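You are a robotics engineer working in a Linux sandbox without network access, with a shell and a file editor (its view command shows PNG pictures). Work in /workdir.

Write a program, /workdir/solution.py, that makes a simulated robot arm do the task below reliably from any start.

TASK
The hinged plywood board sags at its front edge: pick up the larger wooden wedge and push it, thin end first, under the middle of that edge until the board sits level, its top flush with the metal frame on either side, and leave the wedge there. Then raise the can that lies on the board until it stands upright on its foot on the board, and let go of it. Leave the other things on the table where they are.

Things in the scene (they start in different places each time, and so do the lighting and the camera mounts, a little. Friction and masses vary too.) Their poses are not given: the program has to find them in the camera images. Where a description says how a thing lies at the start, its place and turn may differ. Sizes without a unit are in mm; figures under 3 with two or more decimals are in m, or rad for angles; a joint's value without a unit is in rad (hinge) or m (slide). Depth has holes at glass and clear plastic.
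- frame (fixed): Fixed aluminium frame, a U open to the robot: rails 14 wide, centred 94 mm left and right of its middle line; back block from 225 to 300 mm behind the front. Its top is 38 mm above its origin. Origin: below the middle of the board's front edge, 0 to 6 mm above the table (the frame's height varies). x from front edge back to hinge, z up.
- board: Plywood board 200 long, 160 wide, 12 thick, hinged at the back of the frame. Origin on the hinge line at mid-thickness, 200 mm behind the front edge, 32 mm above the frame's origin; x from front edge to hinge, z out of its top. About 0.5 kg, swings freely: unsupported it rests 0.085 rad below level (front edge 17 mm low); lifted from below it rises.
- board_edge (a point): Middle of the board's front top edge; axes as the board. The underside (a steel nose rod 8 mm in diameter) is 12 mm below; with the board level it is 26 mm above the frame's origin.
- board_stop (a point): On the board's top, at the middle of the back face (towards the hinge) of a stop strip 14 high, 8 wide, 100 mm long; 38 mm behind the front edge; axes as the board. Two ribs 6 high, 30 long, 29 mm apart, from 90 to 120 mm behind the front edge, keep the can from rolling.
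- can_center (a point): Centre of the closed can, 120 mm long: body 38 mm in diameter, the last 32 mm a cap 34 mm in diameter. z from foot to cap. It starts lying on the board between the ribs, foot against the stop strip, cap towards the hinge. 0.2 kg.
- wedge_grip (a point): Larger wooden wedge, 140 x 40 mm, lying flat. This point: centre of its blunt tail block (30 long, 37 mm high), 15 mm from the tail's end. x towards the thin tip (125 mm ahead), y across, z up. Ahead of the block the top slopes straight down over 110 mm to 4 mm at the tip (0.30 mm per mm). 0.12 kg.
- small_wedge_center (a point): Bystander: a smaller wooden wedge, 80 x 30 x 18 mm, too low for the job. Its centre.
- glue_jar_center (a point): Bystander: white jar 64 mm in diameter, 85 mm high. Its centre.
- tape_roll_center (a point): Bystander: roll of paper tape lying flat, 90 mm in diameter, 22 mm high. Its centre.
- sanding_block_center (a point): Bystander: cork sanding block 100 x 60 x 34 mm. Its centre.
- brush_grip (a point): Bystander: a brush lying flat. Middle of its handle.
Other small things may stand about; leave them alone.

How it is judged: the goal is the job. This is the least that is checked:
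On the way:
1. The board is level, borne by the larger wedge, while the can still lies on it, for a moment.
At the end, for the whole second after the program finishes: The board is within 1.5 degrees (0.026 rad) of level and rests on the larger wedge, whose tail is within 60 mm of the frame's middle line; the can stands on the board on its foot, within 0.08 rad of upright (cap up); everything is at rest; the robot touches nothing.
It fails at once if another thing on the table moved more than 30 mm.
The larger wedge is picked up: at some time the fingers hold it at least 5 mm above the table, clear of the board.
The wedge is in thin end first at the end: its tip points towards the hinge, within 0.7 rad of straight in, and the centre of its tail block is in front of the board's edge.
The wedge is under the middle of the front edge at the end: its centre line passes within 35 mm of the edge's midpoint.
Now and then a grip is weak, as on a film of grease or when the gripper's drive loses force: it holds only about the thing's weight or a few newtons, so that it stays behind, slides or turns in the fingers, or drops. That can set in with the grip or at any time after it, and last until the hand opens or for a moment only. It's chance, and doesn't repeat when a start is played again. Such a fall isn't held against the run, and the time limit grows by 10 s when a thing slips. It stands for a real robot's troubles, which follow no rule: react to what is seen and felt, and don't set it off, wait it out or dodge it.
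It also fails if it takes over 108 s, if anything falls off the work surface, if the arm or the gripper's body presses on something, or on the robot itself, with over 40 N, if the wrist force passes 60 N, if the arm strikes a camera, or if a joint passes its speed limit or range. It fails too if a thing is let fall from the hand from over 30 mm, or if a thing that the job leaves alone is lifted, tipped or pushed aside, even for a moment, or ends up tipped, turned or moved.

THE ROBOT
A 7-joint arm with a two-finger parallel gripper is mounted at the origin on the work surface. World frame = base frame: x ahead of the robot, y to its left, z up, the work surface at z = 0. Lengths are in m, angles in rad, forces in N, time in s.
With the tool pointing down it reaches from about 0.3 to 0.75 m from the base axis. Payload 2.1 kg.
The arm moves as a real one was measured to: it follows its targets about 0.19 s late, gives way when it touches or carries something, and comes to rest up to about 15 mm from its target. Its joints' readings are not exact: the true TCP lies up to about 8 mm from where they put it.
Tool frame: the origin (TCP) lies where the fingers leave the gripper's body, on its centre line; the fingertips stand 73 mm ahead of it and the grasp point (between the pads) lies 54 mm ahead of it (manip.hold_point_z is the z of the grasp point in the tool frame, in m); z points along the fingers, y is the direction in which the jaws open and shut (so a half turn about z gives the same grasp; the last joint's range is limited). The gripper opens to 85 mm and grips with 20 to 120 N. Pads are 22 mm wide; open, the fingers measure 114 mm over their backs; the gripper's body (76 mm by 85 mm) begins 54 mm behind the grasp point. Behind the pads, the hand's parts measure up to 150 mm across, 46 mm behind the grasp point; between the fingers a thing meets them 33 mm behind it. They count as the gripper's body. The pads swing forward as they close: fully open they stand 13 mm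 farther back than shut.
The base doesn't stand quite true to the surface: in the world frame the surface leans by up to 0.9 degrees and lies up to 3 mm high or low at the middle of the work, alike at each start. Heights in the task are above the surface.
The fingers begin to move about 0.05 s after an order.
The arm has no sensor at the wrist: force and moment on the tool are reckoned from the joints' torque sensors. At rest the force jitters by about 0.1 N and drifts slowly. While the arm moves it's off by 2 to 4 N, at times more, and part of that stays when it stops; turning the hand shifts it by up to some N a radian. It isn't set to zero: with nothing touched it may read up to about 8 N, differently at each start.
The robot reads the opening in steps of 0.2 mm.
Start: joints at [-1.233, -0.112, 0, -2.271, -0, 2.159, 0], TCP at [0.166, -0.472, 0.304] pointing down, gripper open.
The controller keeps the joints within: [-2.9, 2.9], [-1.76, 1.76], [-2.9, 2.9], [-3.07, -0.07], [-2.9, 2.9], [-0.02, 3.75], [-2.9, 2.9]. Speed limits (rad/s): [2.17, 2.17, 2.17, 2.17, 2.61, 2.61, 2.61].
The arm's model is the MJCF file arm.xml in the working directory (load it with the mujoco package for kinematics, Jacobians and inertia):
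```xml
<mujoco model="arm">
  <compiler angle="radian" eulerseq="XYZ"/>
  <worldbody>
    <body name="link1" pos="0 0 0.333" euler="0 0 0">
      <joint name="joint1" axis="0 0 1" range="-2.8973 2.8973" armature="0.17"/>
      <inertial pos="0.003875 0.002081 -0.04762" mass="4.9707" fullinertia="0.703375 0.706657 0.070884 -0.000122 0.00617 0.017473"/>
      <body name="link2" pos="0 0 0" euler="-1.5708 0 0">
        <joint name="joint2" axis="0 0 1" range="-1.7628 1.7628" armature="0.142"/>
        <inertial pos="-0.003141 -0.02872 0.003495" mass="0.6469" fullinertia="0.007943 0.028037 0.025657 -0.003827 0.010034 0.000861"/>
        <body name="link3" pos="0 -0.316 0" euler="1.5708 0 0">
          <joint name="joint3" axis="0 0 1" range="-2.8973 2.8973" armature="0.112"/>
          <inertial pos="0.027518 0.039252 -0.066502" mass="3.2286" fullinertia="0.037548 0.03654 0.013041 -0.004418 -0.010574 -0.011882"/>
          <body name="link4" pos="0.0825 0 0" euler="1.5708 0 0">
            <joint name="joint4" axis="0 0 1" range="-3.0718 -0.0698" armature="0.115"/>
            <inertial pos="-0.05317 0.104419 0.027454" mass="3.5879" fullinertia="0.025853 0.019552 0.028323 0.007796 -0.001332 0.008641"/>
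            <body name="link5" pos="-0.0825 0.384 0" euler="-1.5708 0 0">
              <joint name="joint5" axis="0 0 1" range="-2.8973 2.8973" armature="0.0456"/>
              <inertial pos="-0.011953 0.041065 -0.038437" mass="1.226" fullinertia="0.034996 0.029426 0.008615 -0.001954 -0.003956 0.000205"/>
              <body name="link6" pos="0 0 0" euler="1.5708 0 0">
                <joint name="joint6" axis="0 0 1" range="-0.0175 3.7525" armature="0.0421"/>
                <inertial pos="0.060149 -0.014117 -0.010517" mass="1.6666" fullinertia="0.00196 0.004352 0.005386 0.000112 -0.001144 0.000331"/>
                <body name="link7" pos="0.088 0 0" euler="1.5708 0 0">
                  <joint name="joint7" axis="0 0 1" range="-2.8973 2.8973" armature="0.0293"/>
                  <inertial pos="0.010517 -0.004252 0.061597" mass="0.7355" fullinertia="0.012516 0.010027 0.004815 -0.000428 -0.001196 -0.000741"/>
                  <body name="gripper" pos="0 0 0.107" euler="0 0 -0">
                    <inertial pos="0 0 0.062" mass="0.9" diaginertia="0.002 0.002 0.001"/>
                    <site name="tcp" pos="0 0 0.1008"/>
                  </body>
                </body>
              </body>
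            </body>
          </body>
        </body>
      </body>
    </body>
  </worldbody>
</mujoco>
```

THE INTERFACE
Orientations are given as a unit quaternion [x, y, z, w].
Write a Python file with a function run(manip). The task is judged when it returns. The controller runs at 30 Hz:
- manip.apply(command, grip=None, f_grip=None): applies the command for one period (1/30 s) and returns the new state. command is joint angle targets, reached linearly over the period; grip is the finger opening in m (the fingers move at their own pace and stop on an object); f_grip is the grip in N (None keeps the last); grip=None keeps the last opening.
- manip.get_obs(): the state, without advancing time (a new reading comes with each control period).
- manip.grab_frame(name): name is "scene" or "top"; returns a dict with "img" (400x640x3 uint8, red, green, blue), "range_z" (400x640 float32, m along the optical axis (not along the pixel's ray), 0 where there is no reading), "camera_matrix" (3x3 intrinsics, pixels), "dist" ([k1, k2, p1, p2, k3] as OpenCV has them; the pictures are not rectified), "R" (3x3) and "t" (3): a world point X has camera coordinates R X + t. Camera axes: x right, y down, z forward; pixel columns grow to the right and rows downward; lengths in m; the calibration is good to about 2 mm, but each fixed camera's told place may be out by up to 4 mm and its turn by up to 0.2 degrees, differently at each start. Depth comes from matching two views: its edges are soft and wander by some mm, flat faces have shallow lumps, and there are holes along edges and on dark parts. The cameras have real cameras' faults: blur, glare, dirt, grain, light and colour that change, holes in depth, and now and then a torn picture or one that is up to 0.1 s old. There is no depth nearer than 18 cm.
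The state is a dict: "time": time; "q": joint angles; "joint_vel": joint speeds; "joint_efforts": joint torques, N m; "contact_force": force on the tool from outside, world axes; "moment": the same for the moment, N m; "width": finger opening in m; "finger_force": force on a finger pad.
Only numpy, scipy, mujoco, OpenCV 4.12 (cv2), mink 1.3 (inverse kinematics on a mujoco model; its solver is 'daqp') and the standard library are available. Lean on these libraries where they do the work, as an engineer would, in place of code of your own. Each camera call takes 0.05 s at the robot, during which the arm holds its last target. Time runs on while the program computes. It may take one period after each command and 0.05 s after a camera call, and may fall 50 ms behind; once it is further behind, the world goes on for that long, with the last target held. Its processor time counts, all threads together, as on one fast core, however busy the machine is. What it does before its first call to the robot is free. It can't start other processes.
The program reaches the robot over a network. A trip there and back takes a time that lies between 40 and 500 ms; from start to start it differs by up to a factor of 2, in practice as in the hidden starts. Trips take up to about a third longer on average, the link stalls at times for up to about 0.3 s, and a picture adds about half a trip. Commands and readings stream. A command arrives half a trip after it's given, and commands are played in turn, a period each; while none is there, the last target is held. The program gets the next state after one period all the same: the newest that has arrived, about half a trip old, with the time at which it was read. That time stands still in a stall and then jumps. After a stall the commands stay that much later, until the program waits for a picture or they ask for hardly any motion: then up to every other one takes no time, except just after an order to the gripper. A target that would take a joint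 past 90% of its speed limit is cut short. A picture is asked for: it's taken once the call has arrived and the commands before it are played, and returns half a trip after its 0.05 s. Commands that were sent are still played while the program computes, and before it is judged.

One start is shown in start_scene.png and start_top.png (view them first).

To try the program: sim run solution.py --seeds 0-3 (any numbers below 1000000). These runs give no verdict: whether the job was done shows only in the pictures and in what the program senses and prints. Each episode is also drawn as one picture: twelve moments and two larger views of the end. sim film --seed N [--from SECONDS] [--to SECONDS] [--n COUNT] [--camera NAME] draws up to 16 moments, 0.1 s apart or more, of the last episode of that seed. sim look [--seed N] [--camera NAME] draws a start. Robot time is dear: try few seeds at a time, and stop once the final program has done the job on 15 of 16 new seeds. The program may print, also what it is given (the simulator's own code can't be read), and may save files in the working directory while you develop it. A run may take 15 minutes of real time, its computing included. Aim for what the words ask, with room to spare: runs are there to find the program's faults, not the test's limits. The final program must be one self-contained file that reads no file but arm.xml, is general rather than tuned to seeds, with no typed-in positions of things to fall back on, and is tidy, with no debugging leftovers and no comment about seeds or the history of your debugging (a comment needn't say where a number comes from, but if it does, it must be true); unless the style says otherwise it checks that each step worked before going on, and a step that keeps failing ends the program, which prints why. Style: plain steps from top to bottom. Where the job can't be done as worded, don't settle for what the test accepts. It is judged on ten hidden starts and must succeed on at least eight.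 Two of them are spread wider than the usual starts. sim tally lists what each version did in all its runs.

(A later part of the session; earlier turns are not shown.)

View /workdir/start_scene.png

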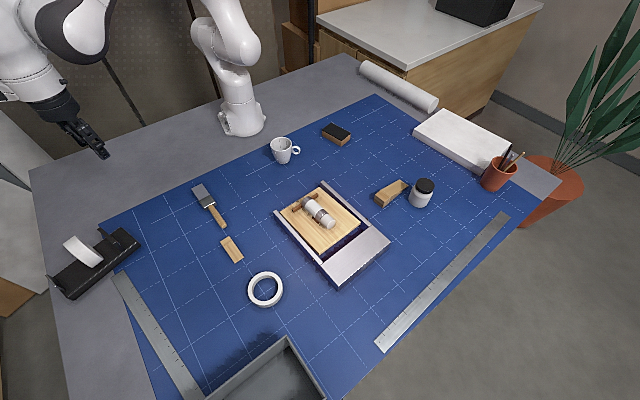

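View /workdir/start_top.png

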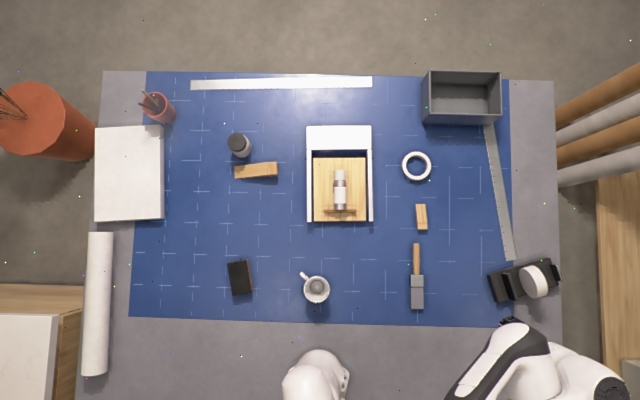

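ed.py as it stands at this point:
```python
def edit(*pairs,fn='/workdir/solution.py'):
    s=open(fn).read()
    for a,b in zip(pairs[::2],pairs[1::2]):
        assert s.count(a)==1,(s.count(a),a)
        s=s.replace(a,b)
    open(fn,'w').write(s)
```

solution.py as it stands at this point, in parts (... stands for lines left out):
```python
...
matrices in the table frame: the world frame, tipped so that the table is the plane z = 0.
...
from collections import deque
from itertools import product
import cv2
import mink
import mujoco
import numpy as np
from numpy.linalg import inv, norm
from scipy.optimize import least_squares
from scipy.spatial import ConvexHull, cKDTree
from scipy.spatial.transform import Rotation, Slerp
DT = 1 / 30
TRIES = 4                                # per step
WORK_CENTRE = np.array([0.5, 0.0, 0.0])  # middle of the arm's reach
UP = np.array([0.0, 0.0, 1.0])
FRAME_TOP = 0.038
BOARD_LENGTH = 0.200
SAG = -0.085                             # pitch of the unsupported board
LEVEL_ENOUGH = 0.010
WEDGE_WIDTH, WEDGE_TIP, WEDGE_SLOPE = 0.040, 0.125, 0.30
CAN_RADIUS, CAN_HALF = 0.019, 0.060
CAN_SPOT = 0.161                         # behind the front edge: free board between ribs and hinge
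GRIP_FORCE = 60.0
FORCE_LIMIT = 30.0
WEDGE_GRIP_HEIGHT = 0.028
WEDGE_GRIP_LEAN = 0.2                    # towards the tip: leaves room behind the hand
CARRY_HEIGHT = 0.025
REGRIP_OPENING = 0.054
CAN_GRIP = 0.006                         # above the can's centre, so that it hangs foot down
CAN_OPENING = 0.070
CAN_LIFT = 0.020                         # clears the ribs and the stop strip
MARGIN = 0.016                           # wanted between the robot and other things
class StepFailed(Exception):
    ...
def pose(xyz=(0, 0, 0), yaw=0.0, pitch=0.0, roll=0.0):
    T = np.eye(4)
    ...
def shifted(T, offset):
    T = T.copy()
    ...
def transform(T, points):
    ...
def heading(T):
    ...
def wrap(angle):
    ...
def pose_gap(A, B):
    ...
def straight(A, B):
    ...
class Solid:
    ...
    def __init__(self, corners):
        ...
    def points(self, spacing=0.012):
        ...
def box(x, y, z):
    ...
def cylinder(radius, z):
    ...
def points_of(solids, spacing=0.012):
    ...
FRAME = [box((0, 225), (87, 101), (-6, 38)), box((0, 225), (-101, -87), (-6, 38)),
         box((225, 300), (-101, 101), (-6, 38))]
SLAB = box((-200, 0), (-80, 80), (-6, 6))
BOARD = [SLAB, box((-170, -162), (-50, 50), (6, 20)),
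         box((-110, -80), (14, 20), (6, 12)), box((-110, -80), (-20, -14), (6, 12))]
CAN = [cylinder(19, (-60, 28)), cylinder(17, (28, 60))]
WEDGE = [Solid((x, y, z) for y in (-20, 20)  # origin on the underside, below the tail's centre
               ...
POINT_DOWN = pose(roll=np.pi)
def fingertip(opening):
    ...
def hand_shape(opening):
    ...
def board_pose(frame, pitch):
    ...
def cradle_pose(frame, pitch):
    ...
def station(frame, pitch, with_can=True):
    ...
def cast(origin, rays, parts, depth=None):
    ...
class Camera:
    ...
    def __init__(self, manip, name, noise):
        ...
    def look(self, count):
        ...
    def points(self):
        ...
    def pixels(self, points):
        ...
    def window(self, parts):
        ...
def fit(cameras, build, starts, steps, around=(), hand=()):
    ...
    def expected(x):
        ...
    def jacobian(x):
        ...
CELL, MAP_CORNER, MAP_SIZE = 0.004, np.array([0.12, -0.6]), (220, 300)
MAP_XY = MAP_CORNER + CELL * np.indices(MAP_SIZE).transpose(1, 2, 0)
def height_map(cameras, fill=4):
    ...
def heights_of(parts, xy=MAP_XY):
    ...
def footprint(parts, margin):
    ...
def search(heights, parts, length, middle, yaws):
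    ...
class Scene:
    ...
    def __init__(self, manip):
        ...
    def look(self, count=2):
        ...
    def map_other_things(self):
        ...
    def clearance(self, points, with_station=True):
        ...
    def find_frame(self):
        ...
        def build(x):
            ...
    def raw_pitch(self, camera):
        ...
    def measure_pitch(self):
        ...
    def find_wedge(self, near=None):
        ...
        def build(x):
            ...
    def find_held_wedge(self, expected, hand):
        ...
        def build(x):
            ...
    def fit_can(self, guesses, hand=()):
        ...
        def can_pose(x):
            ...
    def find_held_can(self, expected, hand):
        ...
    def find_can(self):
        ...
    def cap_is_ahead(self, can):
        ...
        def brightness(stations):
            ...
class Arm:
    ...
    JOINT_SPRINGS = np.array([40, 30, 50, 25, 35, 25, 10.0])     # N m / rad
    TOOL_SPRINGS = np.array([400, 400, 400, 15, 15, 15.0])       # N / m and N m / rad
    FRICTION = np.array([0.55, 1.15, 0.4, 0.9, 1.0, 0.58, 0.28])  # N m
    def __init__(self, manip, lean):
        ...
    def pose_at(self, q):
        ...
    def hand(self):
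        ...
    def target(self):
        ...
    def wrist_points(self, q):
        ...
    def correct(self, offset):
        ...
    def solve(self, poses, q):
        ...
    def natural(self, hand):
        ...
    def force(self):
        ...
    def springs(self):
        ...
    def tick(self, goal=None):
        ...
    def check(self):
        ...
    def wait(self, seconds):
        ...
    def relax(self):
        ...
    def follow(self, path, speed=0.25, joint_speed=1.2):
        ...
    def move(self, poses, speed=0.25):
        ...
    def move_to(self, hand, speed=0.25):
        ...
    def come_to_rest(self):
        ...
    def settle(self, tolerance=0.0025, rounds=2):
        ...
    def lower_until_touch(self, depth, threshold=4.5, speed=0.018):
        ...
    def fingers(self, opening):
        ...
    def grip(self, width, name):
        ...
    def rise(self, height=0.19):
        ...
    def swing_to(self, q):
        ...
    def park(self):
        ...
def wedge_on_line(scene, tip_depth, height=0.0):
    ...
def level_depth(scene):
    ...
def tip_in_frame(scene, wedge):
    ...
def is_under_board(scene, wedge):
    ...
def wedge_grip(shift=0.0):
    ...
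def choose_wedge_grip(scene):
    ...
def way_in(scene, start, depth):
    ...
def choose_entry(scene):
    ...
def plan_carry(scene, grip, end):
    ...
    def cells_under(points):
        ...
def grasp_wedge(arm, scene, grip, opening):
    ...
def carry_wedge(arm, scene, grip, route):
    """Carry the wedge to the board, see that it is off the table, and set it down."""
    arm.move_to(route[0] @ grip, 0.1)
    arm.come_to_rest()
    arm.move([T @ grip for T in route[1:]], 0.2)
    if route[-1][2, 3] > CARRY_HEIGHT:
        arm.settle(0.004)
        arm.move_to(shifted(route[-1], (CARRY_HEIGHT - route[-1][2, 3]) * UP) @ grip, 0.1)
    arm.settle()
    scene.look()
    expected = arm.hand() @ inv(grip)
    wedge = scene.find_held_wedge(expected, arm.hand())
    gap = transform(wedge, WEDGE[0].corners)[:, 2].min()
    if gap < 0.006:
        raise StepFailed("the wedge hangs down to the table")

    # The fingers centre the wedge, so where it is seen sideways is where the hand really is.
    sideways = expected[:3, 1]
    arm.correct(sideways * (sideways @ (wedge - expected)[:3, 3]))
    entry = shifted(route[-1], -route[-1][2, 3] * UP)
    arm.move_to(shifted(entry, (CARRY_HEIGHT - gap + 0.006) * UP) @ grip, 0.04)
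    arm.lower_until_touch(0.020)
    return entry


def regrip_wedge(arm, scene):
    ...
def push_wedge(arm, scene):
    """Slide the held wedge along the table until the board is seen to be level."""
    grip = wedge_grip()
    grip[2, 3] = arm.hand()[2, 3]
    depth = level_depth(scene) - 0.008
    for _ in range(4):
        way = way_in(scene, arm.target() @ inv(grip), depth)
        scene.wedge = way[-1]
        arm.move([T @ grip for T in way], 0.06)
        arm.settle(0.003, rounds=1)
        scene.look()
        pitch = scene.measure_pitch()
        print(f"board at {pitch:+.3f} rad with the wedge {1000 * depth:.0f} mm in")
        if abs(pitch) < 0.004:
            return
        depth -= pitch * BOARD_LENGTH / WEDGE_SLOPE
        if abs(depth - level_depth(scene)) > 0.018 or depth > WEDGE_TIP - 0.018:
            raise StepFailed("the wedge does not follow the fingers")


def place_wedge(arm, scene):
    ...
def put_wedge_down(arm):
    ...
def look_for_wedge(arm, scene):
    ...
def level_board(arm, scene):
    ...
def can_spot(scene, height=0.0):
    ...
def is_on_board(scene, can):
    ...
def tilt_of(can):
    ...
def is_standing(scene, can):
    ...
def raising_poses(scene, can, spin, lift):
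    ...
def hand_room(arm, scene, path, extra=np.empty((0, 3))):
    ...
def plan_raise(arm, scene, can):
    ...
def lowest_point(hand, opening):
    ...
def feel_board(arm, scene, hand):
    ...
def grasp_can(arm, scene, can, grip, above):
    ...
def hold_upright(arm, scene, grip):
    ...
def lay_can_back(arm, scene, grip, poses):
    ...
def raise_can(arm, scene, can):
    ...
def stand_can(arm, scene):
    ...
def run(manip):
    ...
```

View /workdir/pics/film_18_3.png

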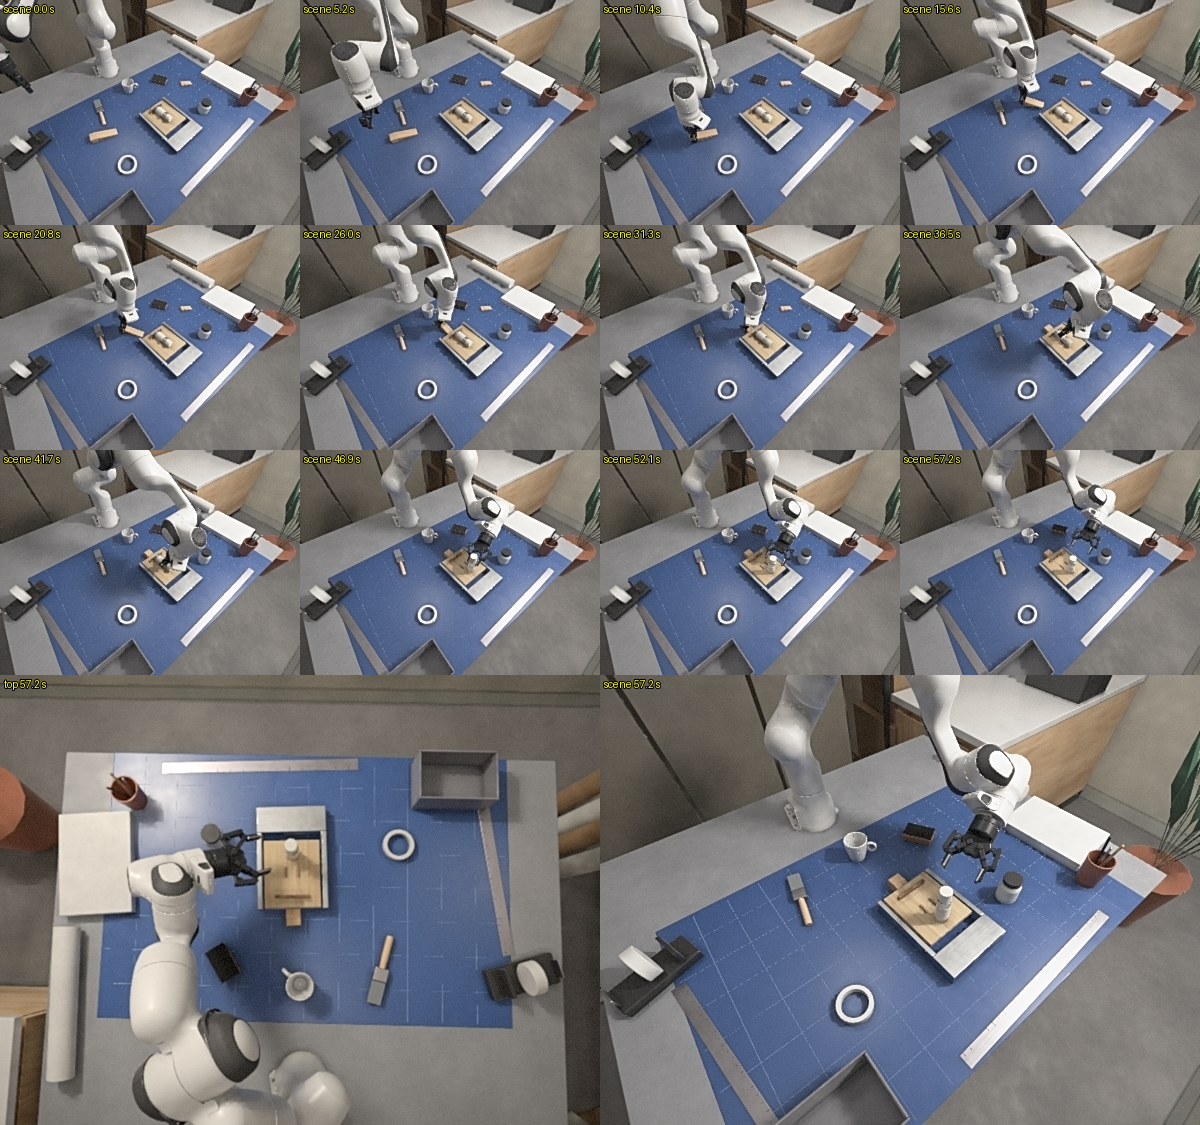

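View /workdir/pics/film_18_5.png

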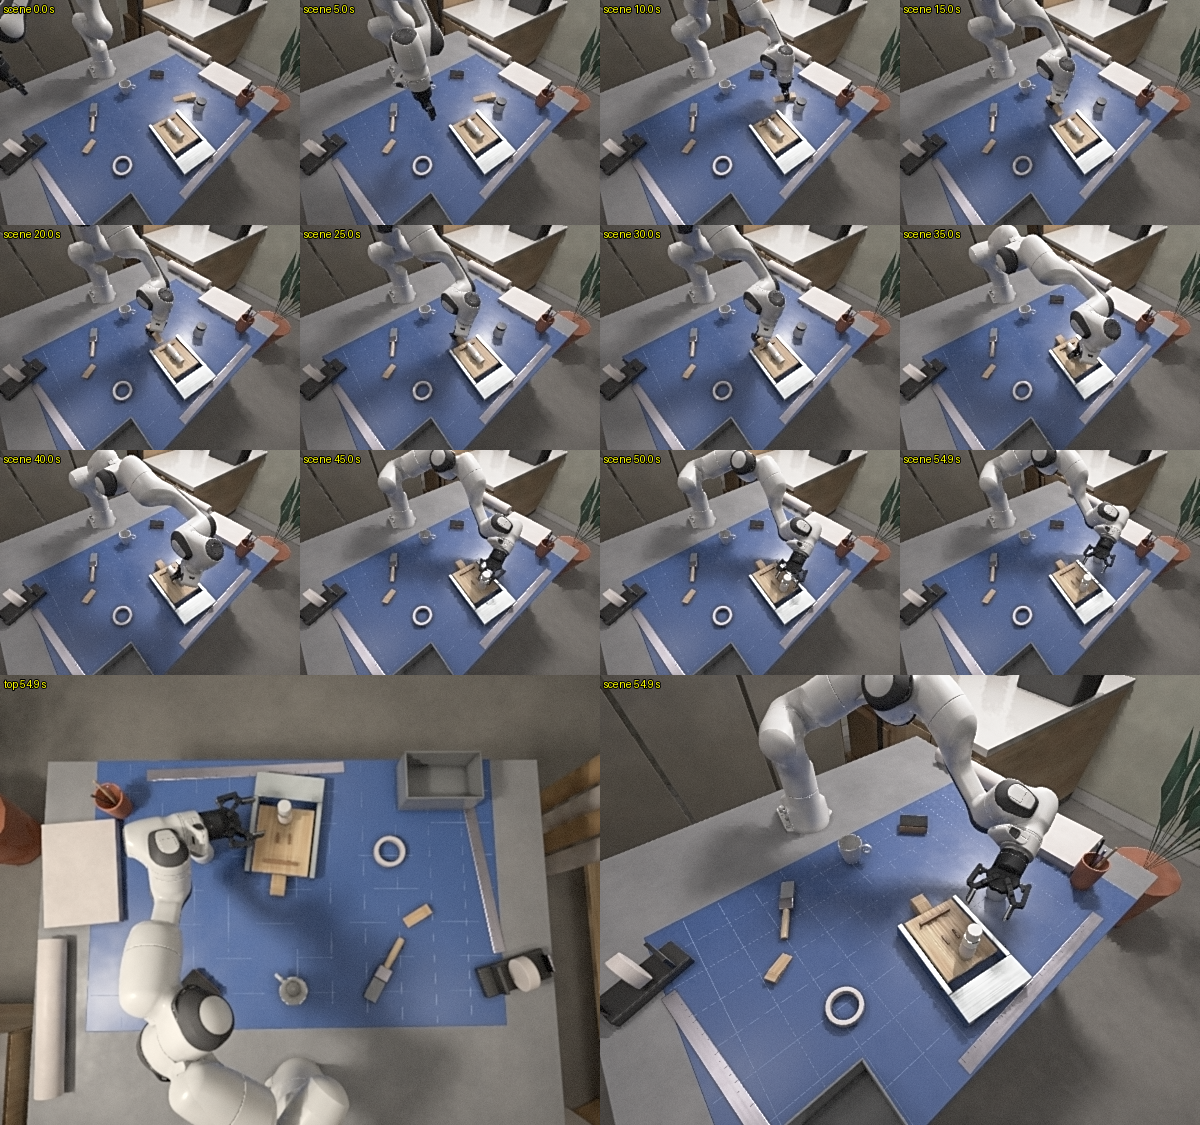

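```bash
cd /workdir; python - <<'E'
from ed import edit
edit('''    # The fingers centre the wedge, so where it is seen sideways is where the hand really is.
    sideways = expected[:3, 1]
    arm.correct(sideways * (sideways @ (wedge - expected)[:3, 3]))
''','''    # Where the wedge is seen also tells how far the joints' readings misplace the hand.
    along, sideways, _ = transform(inv(expected), wedge[:3, 3])
    arm.correct(expected[:3, :2] @ (np.clip(along, -0.01, 0.01), sideways))
''','    grip[2, 3] = arm.hand()[2, 3]\n','    grip[2, 3] = arm.hand()[2, 3] - 0.0015  # keeps the wedge lightly on the table\n')
E
cat > slip.py <<'E'
_S=dict(n=0,last=1,t0=None)
def _hook(s,g):
    if g==0 and _S['last']>0: _S['n']+=1;_S['t0']=s.t
    _S['last']=g
    if g==0:
        for n,a,b,w in SLIPS:
            if n==_S['n'] and a<s.t-_S['t0']<b:
                if (n,a) not in _S: _S[n,a]=1;print('*** forced slip',n,a)
                return w
    return g
E
cat > slips.sh <<'E'
# usage: slips.sh seed "SLIPS"
( cat solution.py; echo "VERB=0"; cat harness.py; echo "SLIPS=$2"; cat slip.py ) > dev_$1.py; sim run dev_$1.py --seeds $1 > out_$1.txt 2>&1
E
bash slips.sh 7 "[(1,3.3,3.7,.05),(4,3.3,3.7,.046)]" & bash slips.sh 8 "[(2,2.6,99,.042),(4,4.2,4.6,.046)]" & bash slips.sh 9 "[(3,.7,1.8,.044),(4,2.8,2.95,.039)]" & bash slips.sh 10 "[(1,3.0,3.12,.041),(3,3.8,4.2,.046)]" ; wait; cat out_{7,8,9,10}.txt
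```

```text
seed 7: ran (96.93 s, 1.39 s of it while the program computed)
  peaks (forces smoothed over 0.04 s; joint_speed as a share of its limit): {'wrist_N': 8.84, 'joint_speed': 0.66}
  printed:
      0.0     fit [ 0.424  0.442 -0.005] 0.96
      0.0     choose_wedge_grip [0.    0.    0.028] 0.075 frame [0.478 0.073 0.004] -0.15
      0.0     plan_carry h 0.070 skew -0.40
     12.2     grip 39.3 mm 60 N
     14.7 *** forced slip 1 3.3
     15.7 wedge: the thing slipped out of the fingers
     19.4     fit [0.318 0.442 0.016] 0.00
     19.4     fit [0.405 0.348 6.009] 0.94
     19.4     choose_wedge_grip [0.    0.    0.028] 0.075 frame [0.478 0.073 0.004] -0.15
     19.4     plan_carry h 0.070 skew -0.40
     30.4     grip 39.1 mm 61 N
     37.1     fit [ 0.002 -0.    -0.    -0.013] 0.84
     37.1     correct [ 1.741 -1.472 -0.005]
     41.2     lower_until_touch 1.4s True err [1.5 1.7 0.2] ang 0.009 F [-1.3 -1.   2.1] z 0.0282
     43.2     grip 39.1 mm 60 N
     47.3 board at -0.016 rad with the wedge 80 mm in
     50.0 board at -0.002 rad with the wedge 91 mm in
     53.4 board at -0.003 rad on the released wedge
     53.4     fit [0.001 0.001 0.001 0.004 0.001] 0.91
     61.2     lower_until_touch 1.8s True err [ 0.   0.  -0.1] ang 0.000 F [-1.7 -0.1  6.1] z 0.0589
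     61.2     correct [-0.    -0.    -2.261]
     63.3     grip 36.3 mm 61 N
     66.0 *** forced slip 4 3.3
     67.8 can: the thing slipped out of the fingers
     70.8     fit [-0.008  0.003  0.001  0.025 -0.079] 0.82
     78.1     grip 36.1 mm 60 N
     83.3     fit [-0.007  0.005  0.01  -0.067 -0.057] 0.84
     83.3 can held 0.087 rad from upright, 9 mm from its place
     86.1     fit [ 0.     0.    -0.005  0.046  0.032] 0.83
     86.1 can held 0.052 rad from upright, 3 mm from its place
     89.3     lower_until_touch 3.2s True err [1.2 0.4 0.1] ang 0.002 F [-0.5  0.2  0.8] z 0.1077
     92.0     fit [ 0.002  0.001  0.002 -0.005 -0.008] 0.85
     92.0 done: the can stands, the board is at -0.002 rad
     92.0 final pitch [np.float64(-0.0015), np.float64(-0.0005)]
     92.0 data/r17526292.pkl
seed 7 drawn, picture: /workdir/pics/film_22_7.png
1 run
seed 8: ran (77.29 s, 0.7 s of it while the program computed)
  peaks (forces smoothed over 0.04 s; joint_speed as a share of its limit): {'wrist_N': 8.88, 'joint_speed': 0.65}
  printed:
      0.0     fit [ 0.51  -0.347  2.067] 0.94
      0.0     choose_wedge_grip [0.    0.    0.028] 0.075 frame [0.455 0.186 0.001] 0.16
      0.0     plan_carry h 0.045 skew 0.00
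     10.5     grip 39.3 mm 60 N
     18.0     fit [-0.005  0.003  0.002  0.006] 0.91
     18.0     correct [-5.816  1.749  0.014]
     21.8     lower_until_touch 1.8s True err [ 2.1  0.5 -0.2] ang 0.007 F [3.5 0.8 0.6] z 0.0264
     23.8     grip 39.5 mm 59 N
     25.8 *** forced slip 2 2.6
     27.1 board at -0.025 rad with the wedge 72 mm in
     29.4 board at -0.026 rad with the wedge 88 mm in
     29.4 wedge: the wedge does not follow the fingers
     34.3     fit [0.398 0.175 0.218] 0.85
     34.3     choose_wedge_grip [0.    0.    0.028] 0.075 frame [0.455 0.186 0.001] 0.16
     43.0     grip 39.1 mm 62 N
     44.0 board at -0.021 rad with the wedge 72 mm in
     46.7 board at +0.001 rad with the wedge 85 mm in
     49.7 board at -0.001 rad on the released wedge
     49.7     fit [0.    0.001 0.001 0.    0.006] 0.88
     56.4     lower_until_touch 1.4s True err [0.1 0.  0.1] ang 0.000 F [4.9 1.7 2.5] z 0.0570
     56.4     correct [-0.    -0.    -3.062]
     58.5     grip 36.1 mm 60 N
     62.1 *** forced slip 4 4.2
     64.4     fit [-0.007  0.004 -0.022 -0.187 -0.029] 0.83
     64.4 can held 0.190 rad from upright, 15 mm from its place
     67.9     fit [ 0.001 -0.001  0.     0.006 -0.036] 0.84
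     67.9 can held 0.037 rad from upright, 3 mm from its place
     70.8     lower_until_touch 2.9s True err [ 1.2  0.  -0. ] ang 0.002 F [-0.9  1.8  1.2] z 0.1296
     73.3     fit [ 0.002 -0.003  0.    -0.01  -0.014] 0.85
     73.3 done: the can stands, the board is at -0.002 rad
     73.3 final pitch [np.float64(-0.0001), np.float64(-0.0009)]
     73.3 data/r17493004.pkl
seed 8 drawn, picture: /workdir/pics/film_20_8.png
1 run
seed 9: ran (86.37 s, 1.11 s of it while the program computed)
  peaks (forces smoothed over 0.04 s; joint_speed as a share of its limit): {'wrist_N': 12.68, 'joint_speed': 0.65}
  printed:
      0.0     fit [ 0.42  -0.473  2.66 ] 0.97
      0.0     choose_wedge_grip [0.    0.    0.028] 0.075 frame [ 0.594 -0.032  0.003] 0.15
      0.0     plan_carry h 0.025 skew 0.00
     10.8     grip 39.8 mm 59 N
     16.7     fit [-0.004  0.012 -0.    -0.032] 0.88
     16.7     correct [-5.837 10.879  0.011]
     20.8     lower_until_touch 1.8s True err [ 2.3 -0.6  0.1] ang 0.010 F [-2.1  1.7 -0.2] z 0.0249
     23.5     grip 39.3 mm 60 N
     27.0 board at -0.004 rad with the wedge 78 mm in
     29.4 board at +0.001 rad with the wedge 81 mm in
     32.5 board at -0.001 rad on the released wedge
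     32.5     fit [ 0.001  0.001  0.    -0.01   0.016] 0.91
     39.3     lower_until_touch 1.5s True err [ 0.1 -0.   0.2] ang 0.000 F [-0.7  2.1  0. ] z 0.0595
     39.3     correct [-0.    -0.    -3.897]
     40.8     grip 36.1 mm 62 N
     40.9 *** forced slip 3 0.7
     43.2 can: the thing slipped out of the fingers
     45.9     fit [-0.     0.001  0.001 -0.017 -0.09 ] 0.83
     53.0     grip 36.1 mm 62 N
     55.1 *** forced slip 4 2.8
     56.6 can: the thing slipped out of the fingers
     59.2     fit [ 0.     0.001  0.001 -0.019 -0.083] 0.82
     66.4     grip 36.8 mm 58 N
     73.1     fit [ 0.004 -0.008 -0.007  0.068 -0.078] 0.81
     73.1 can held 0.098 rad from upright, 15 mm from its place
     75.7     fit [-0.001  0.    -0.002 -0.009  0.003] 0.82
     75.7 can held 0.006 rad from upright, 0 mm from its place
     79.4     lower_until_touch 3.7s False err [ 1.5 -0.  12.7] ang 0.003 F [-1.5  1.9  0.1] z 0.1168
     82.0     fit [ 0.002  0.001 -0.001  0.017 -0.024] 0.83
     82.0 done: the can stands, the board is at -0.001 rad
     82.0 final pitch [np.float64(-0.0015), np.float64(-0.0019)]
     82.0 data/r17531125.pkl
seed 9 drawn, picture: /workdir/pics/film_21_9.png
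1 run
seed 10: ran (69.77 s, 1.17 s of it while the program computed)
  peaks (forces smoothed over 0.04 s; joint_speed as a share of its limit): {'wrist_N': 16.13, 'joint_speed': 0.66}
  printed:
      0.0     fit [ 0.404 -0.364  4.897] 0.98
      0.0     choose_wedge_grip [0.    0.    0.028] 0.075 frame [ 0.599 -0.046  0.004] -0.20
      0.0     plan_carry h 0.025 skew 0.00
      8.2     grip 39.5 mm 60 N
     10.7 *** forced slip 1 3.0
     13.2     fit [-0.     0.002 -0.023  0.031] 0.93
     13.2 wedge: the wedge hangs down to the table
     16.3     lower_until_touch 1.3s True err [ 1.6 -0.1  0.2] ang 0.006 F [-2.3 -1.5  3.6] z 0.0511
     19.3     fit [ 0.37  -0.256 -1.351] 0.01
     19.3     fit [ 0.464 -0.012  6.046] 0.95
     19.3     choose_wedge_grip [0.    0.    0.028] 0.075 frame [ 0.599 -0.046  0.004] -0.20
     19.3     plan_carry h 0.025 skew 0.00
     27.4     grip 39.5 mm 59 N
     30.1     fit [-0.002  0.003 -0.     0.017] 0.93
     30.1     correct [-1.487  3.499 -0.005]
     33.4     lower_until_touch 1.4s True err [ 0.4 -0.   0. ] ang 0.001 F [-3.  -1.6  0.7] z 0.0280
     35.4     grip 39.5 mm 59 N
     38.7 *** forced slip 3 3.8
     39.3 board at -0.019 rad with the wedge 81 mm in
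     41.5 board at -0.008 rad with the wedge 94 mm in
     43.7 board at -0.000 rad with the wedge 99 mm in
     46.5 board at +0.000 rad on the released wedge
     46.5     fit [ 0.001  0.     0.001 -0.008  0.041] 0.94
     53.5     lower_until_touch 1.5s True err [ 0.1 -0.   0.2] ang 0.000 F [-0.2 -0.2  3.8] z 0.0606
     53.5     correct [-0.    -0.    -4.375]
     55.0     grip 36.1 mm 62 N
     60.1     fit [-0.003  0.    -0.002 -0.009  0.   ] 0.81
     60.1 can held 0.018 rad from upright, 4 mm from its place
     63.3     lower_until_touch 3.1s True err [ 1.  -0.2  0.1] ang 0.002 F [-0.3 -1.1  0.6] z 0.1136
     65.8     fit [-0.004 -0.001  0.001  0.003  0.002] 0.87
     65.8 done: the can stands, the board is at -0.000 rad
     65.8 final pitch [np.float64(-0.0002), np.float64(0.001)]
     65.8 data/r17477391.pkl
seed 10 drawn, picture: /workdir/pics/film_19_10.png
1 run
```

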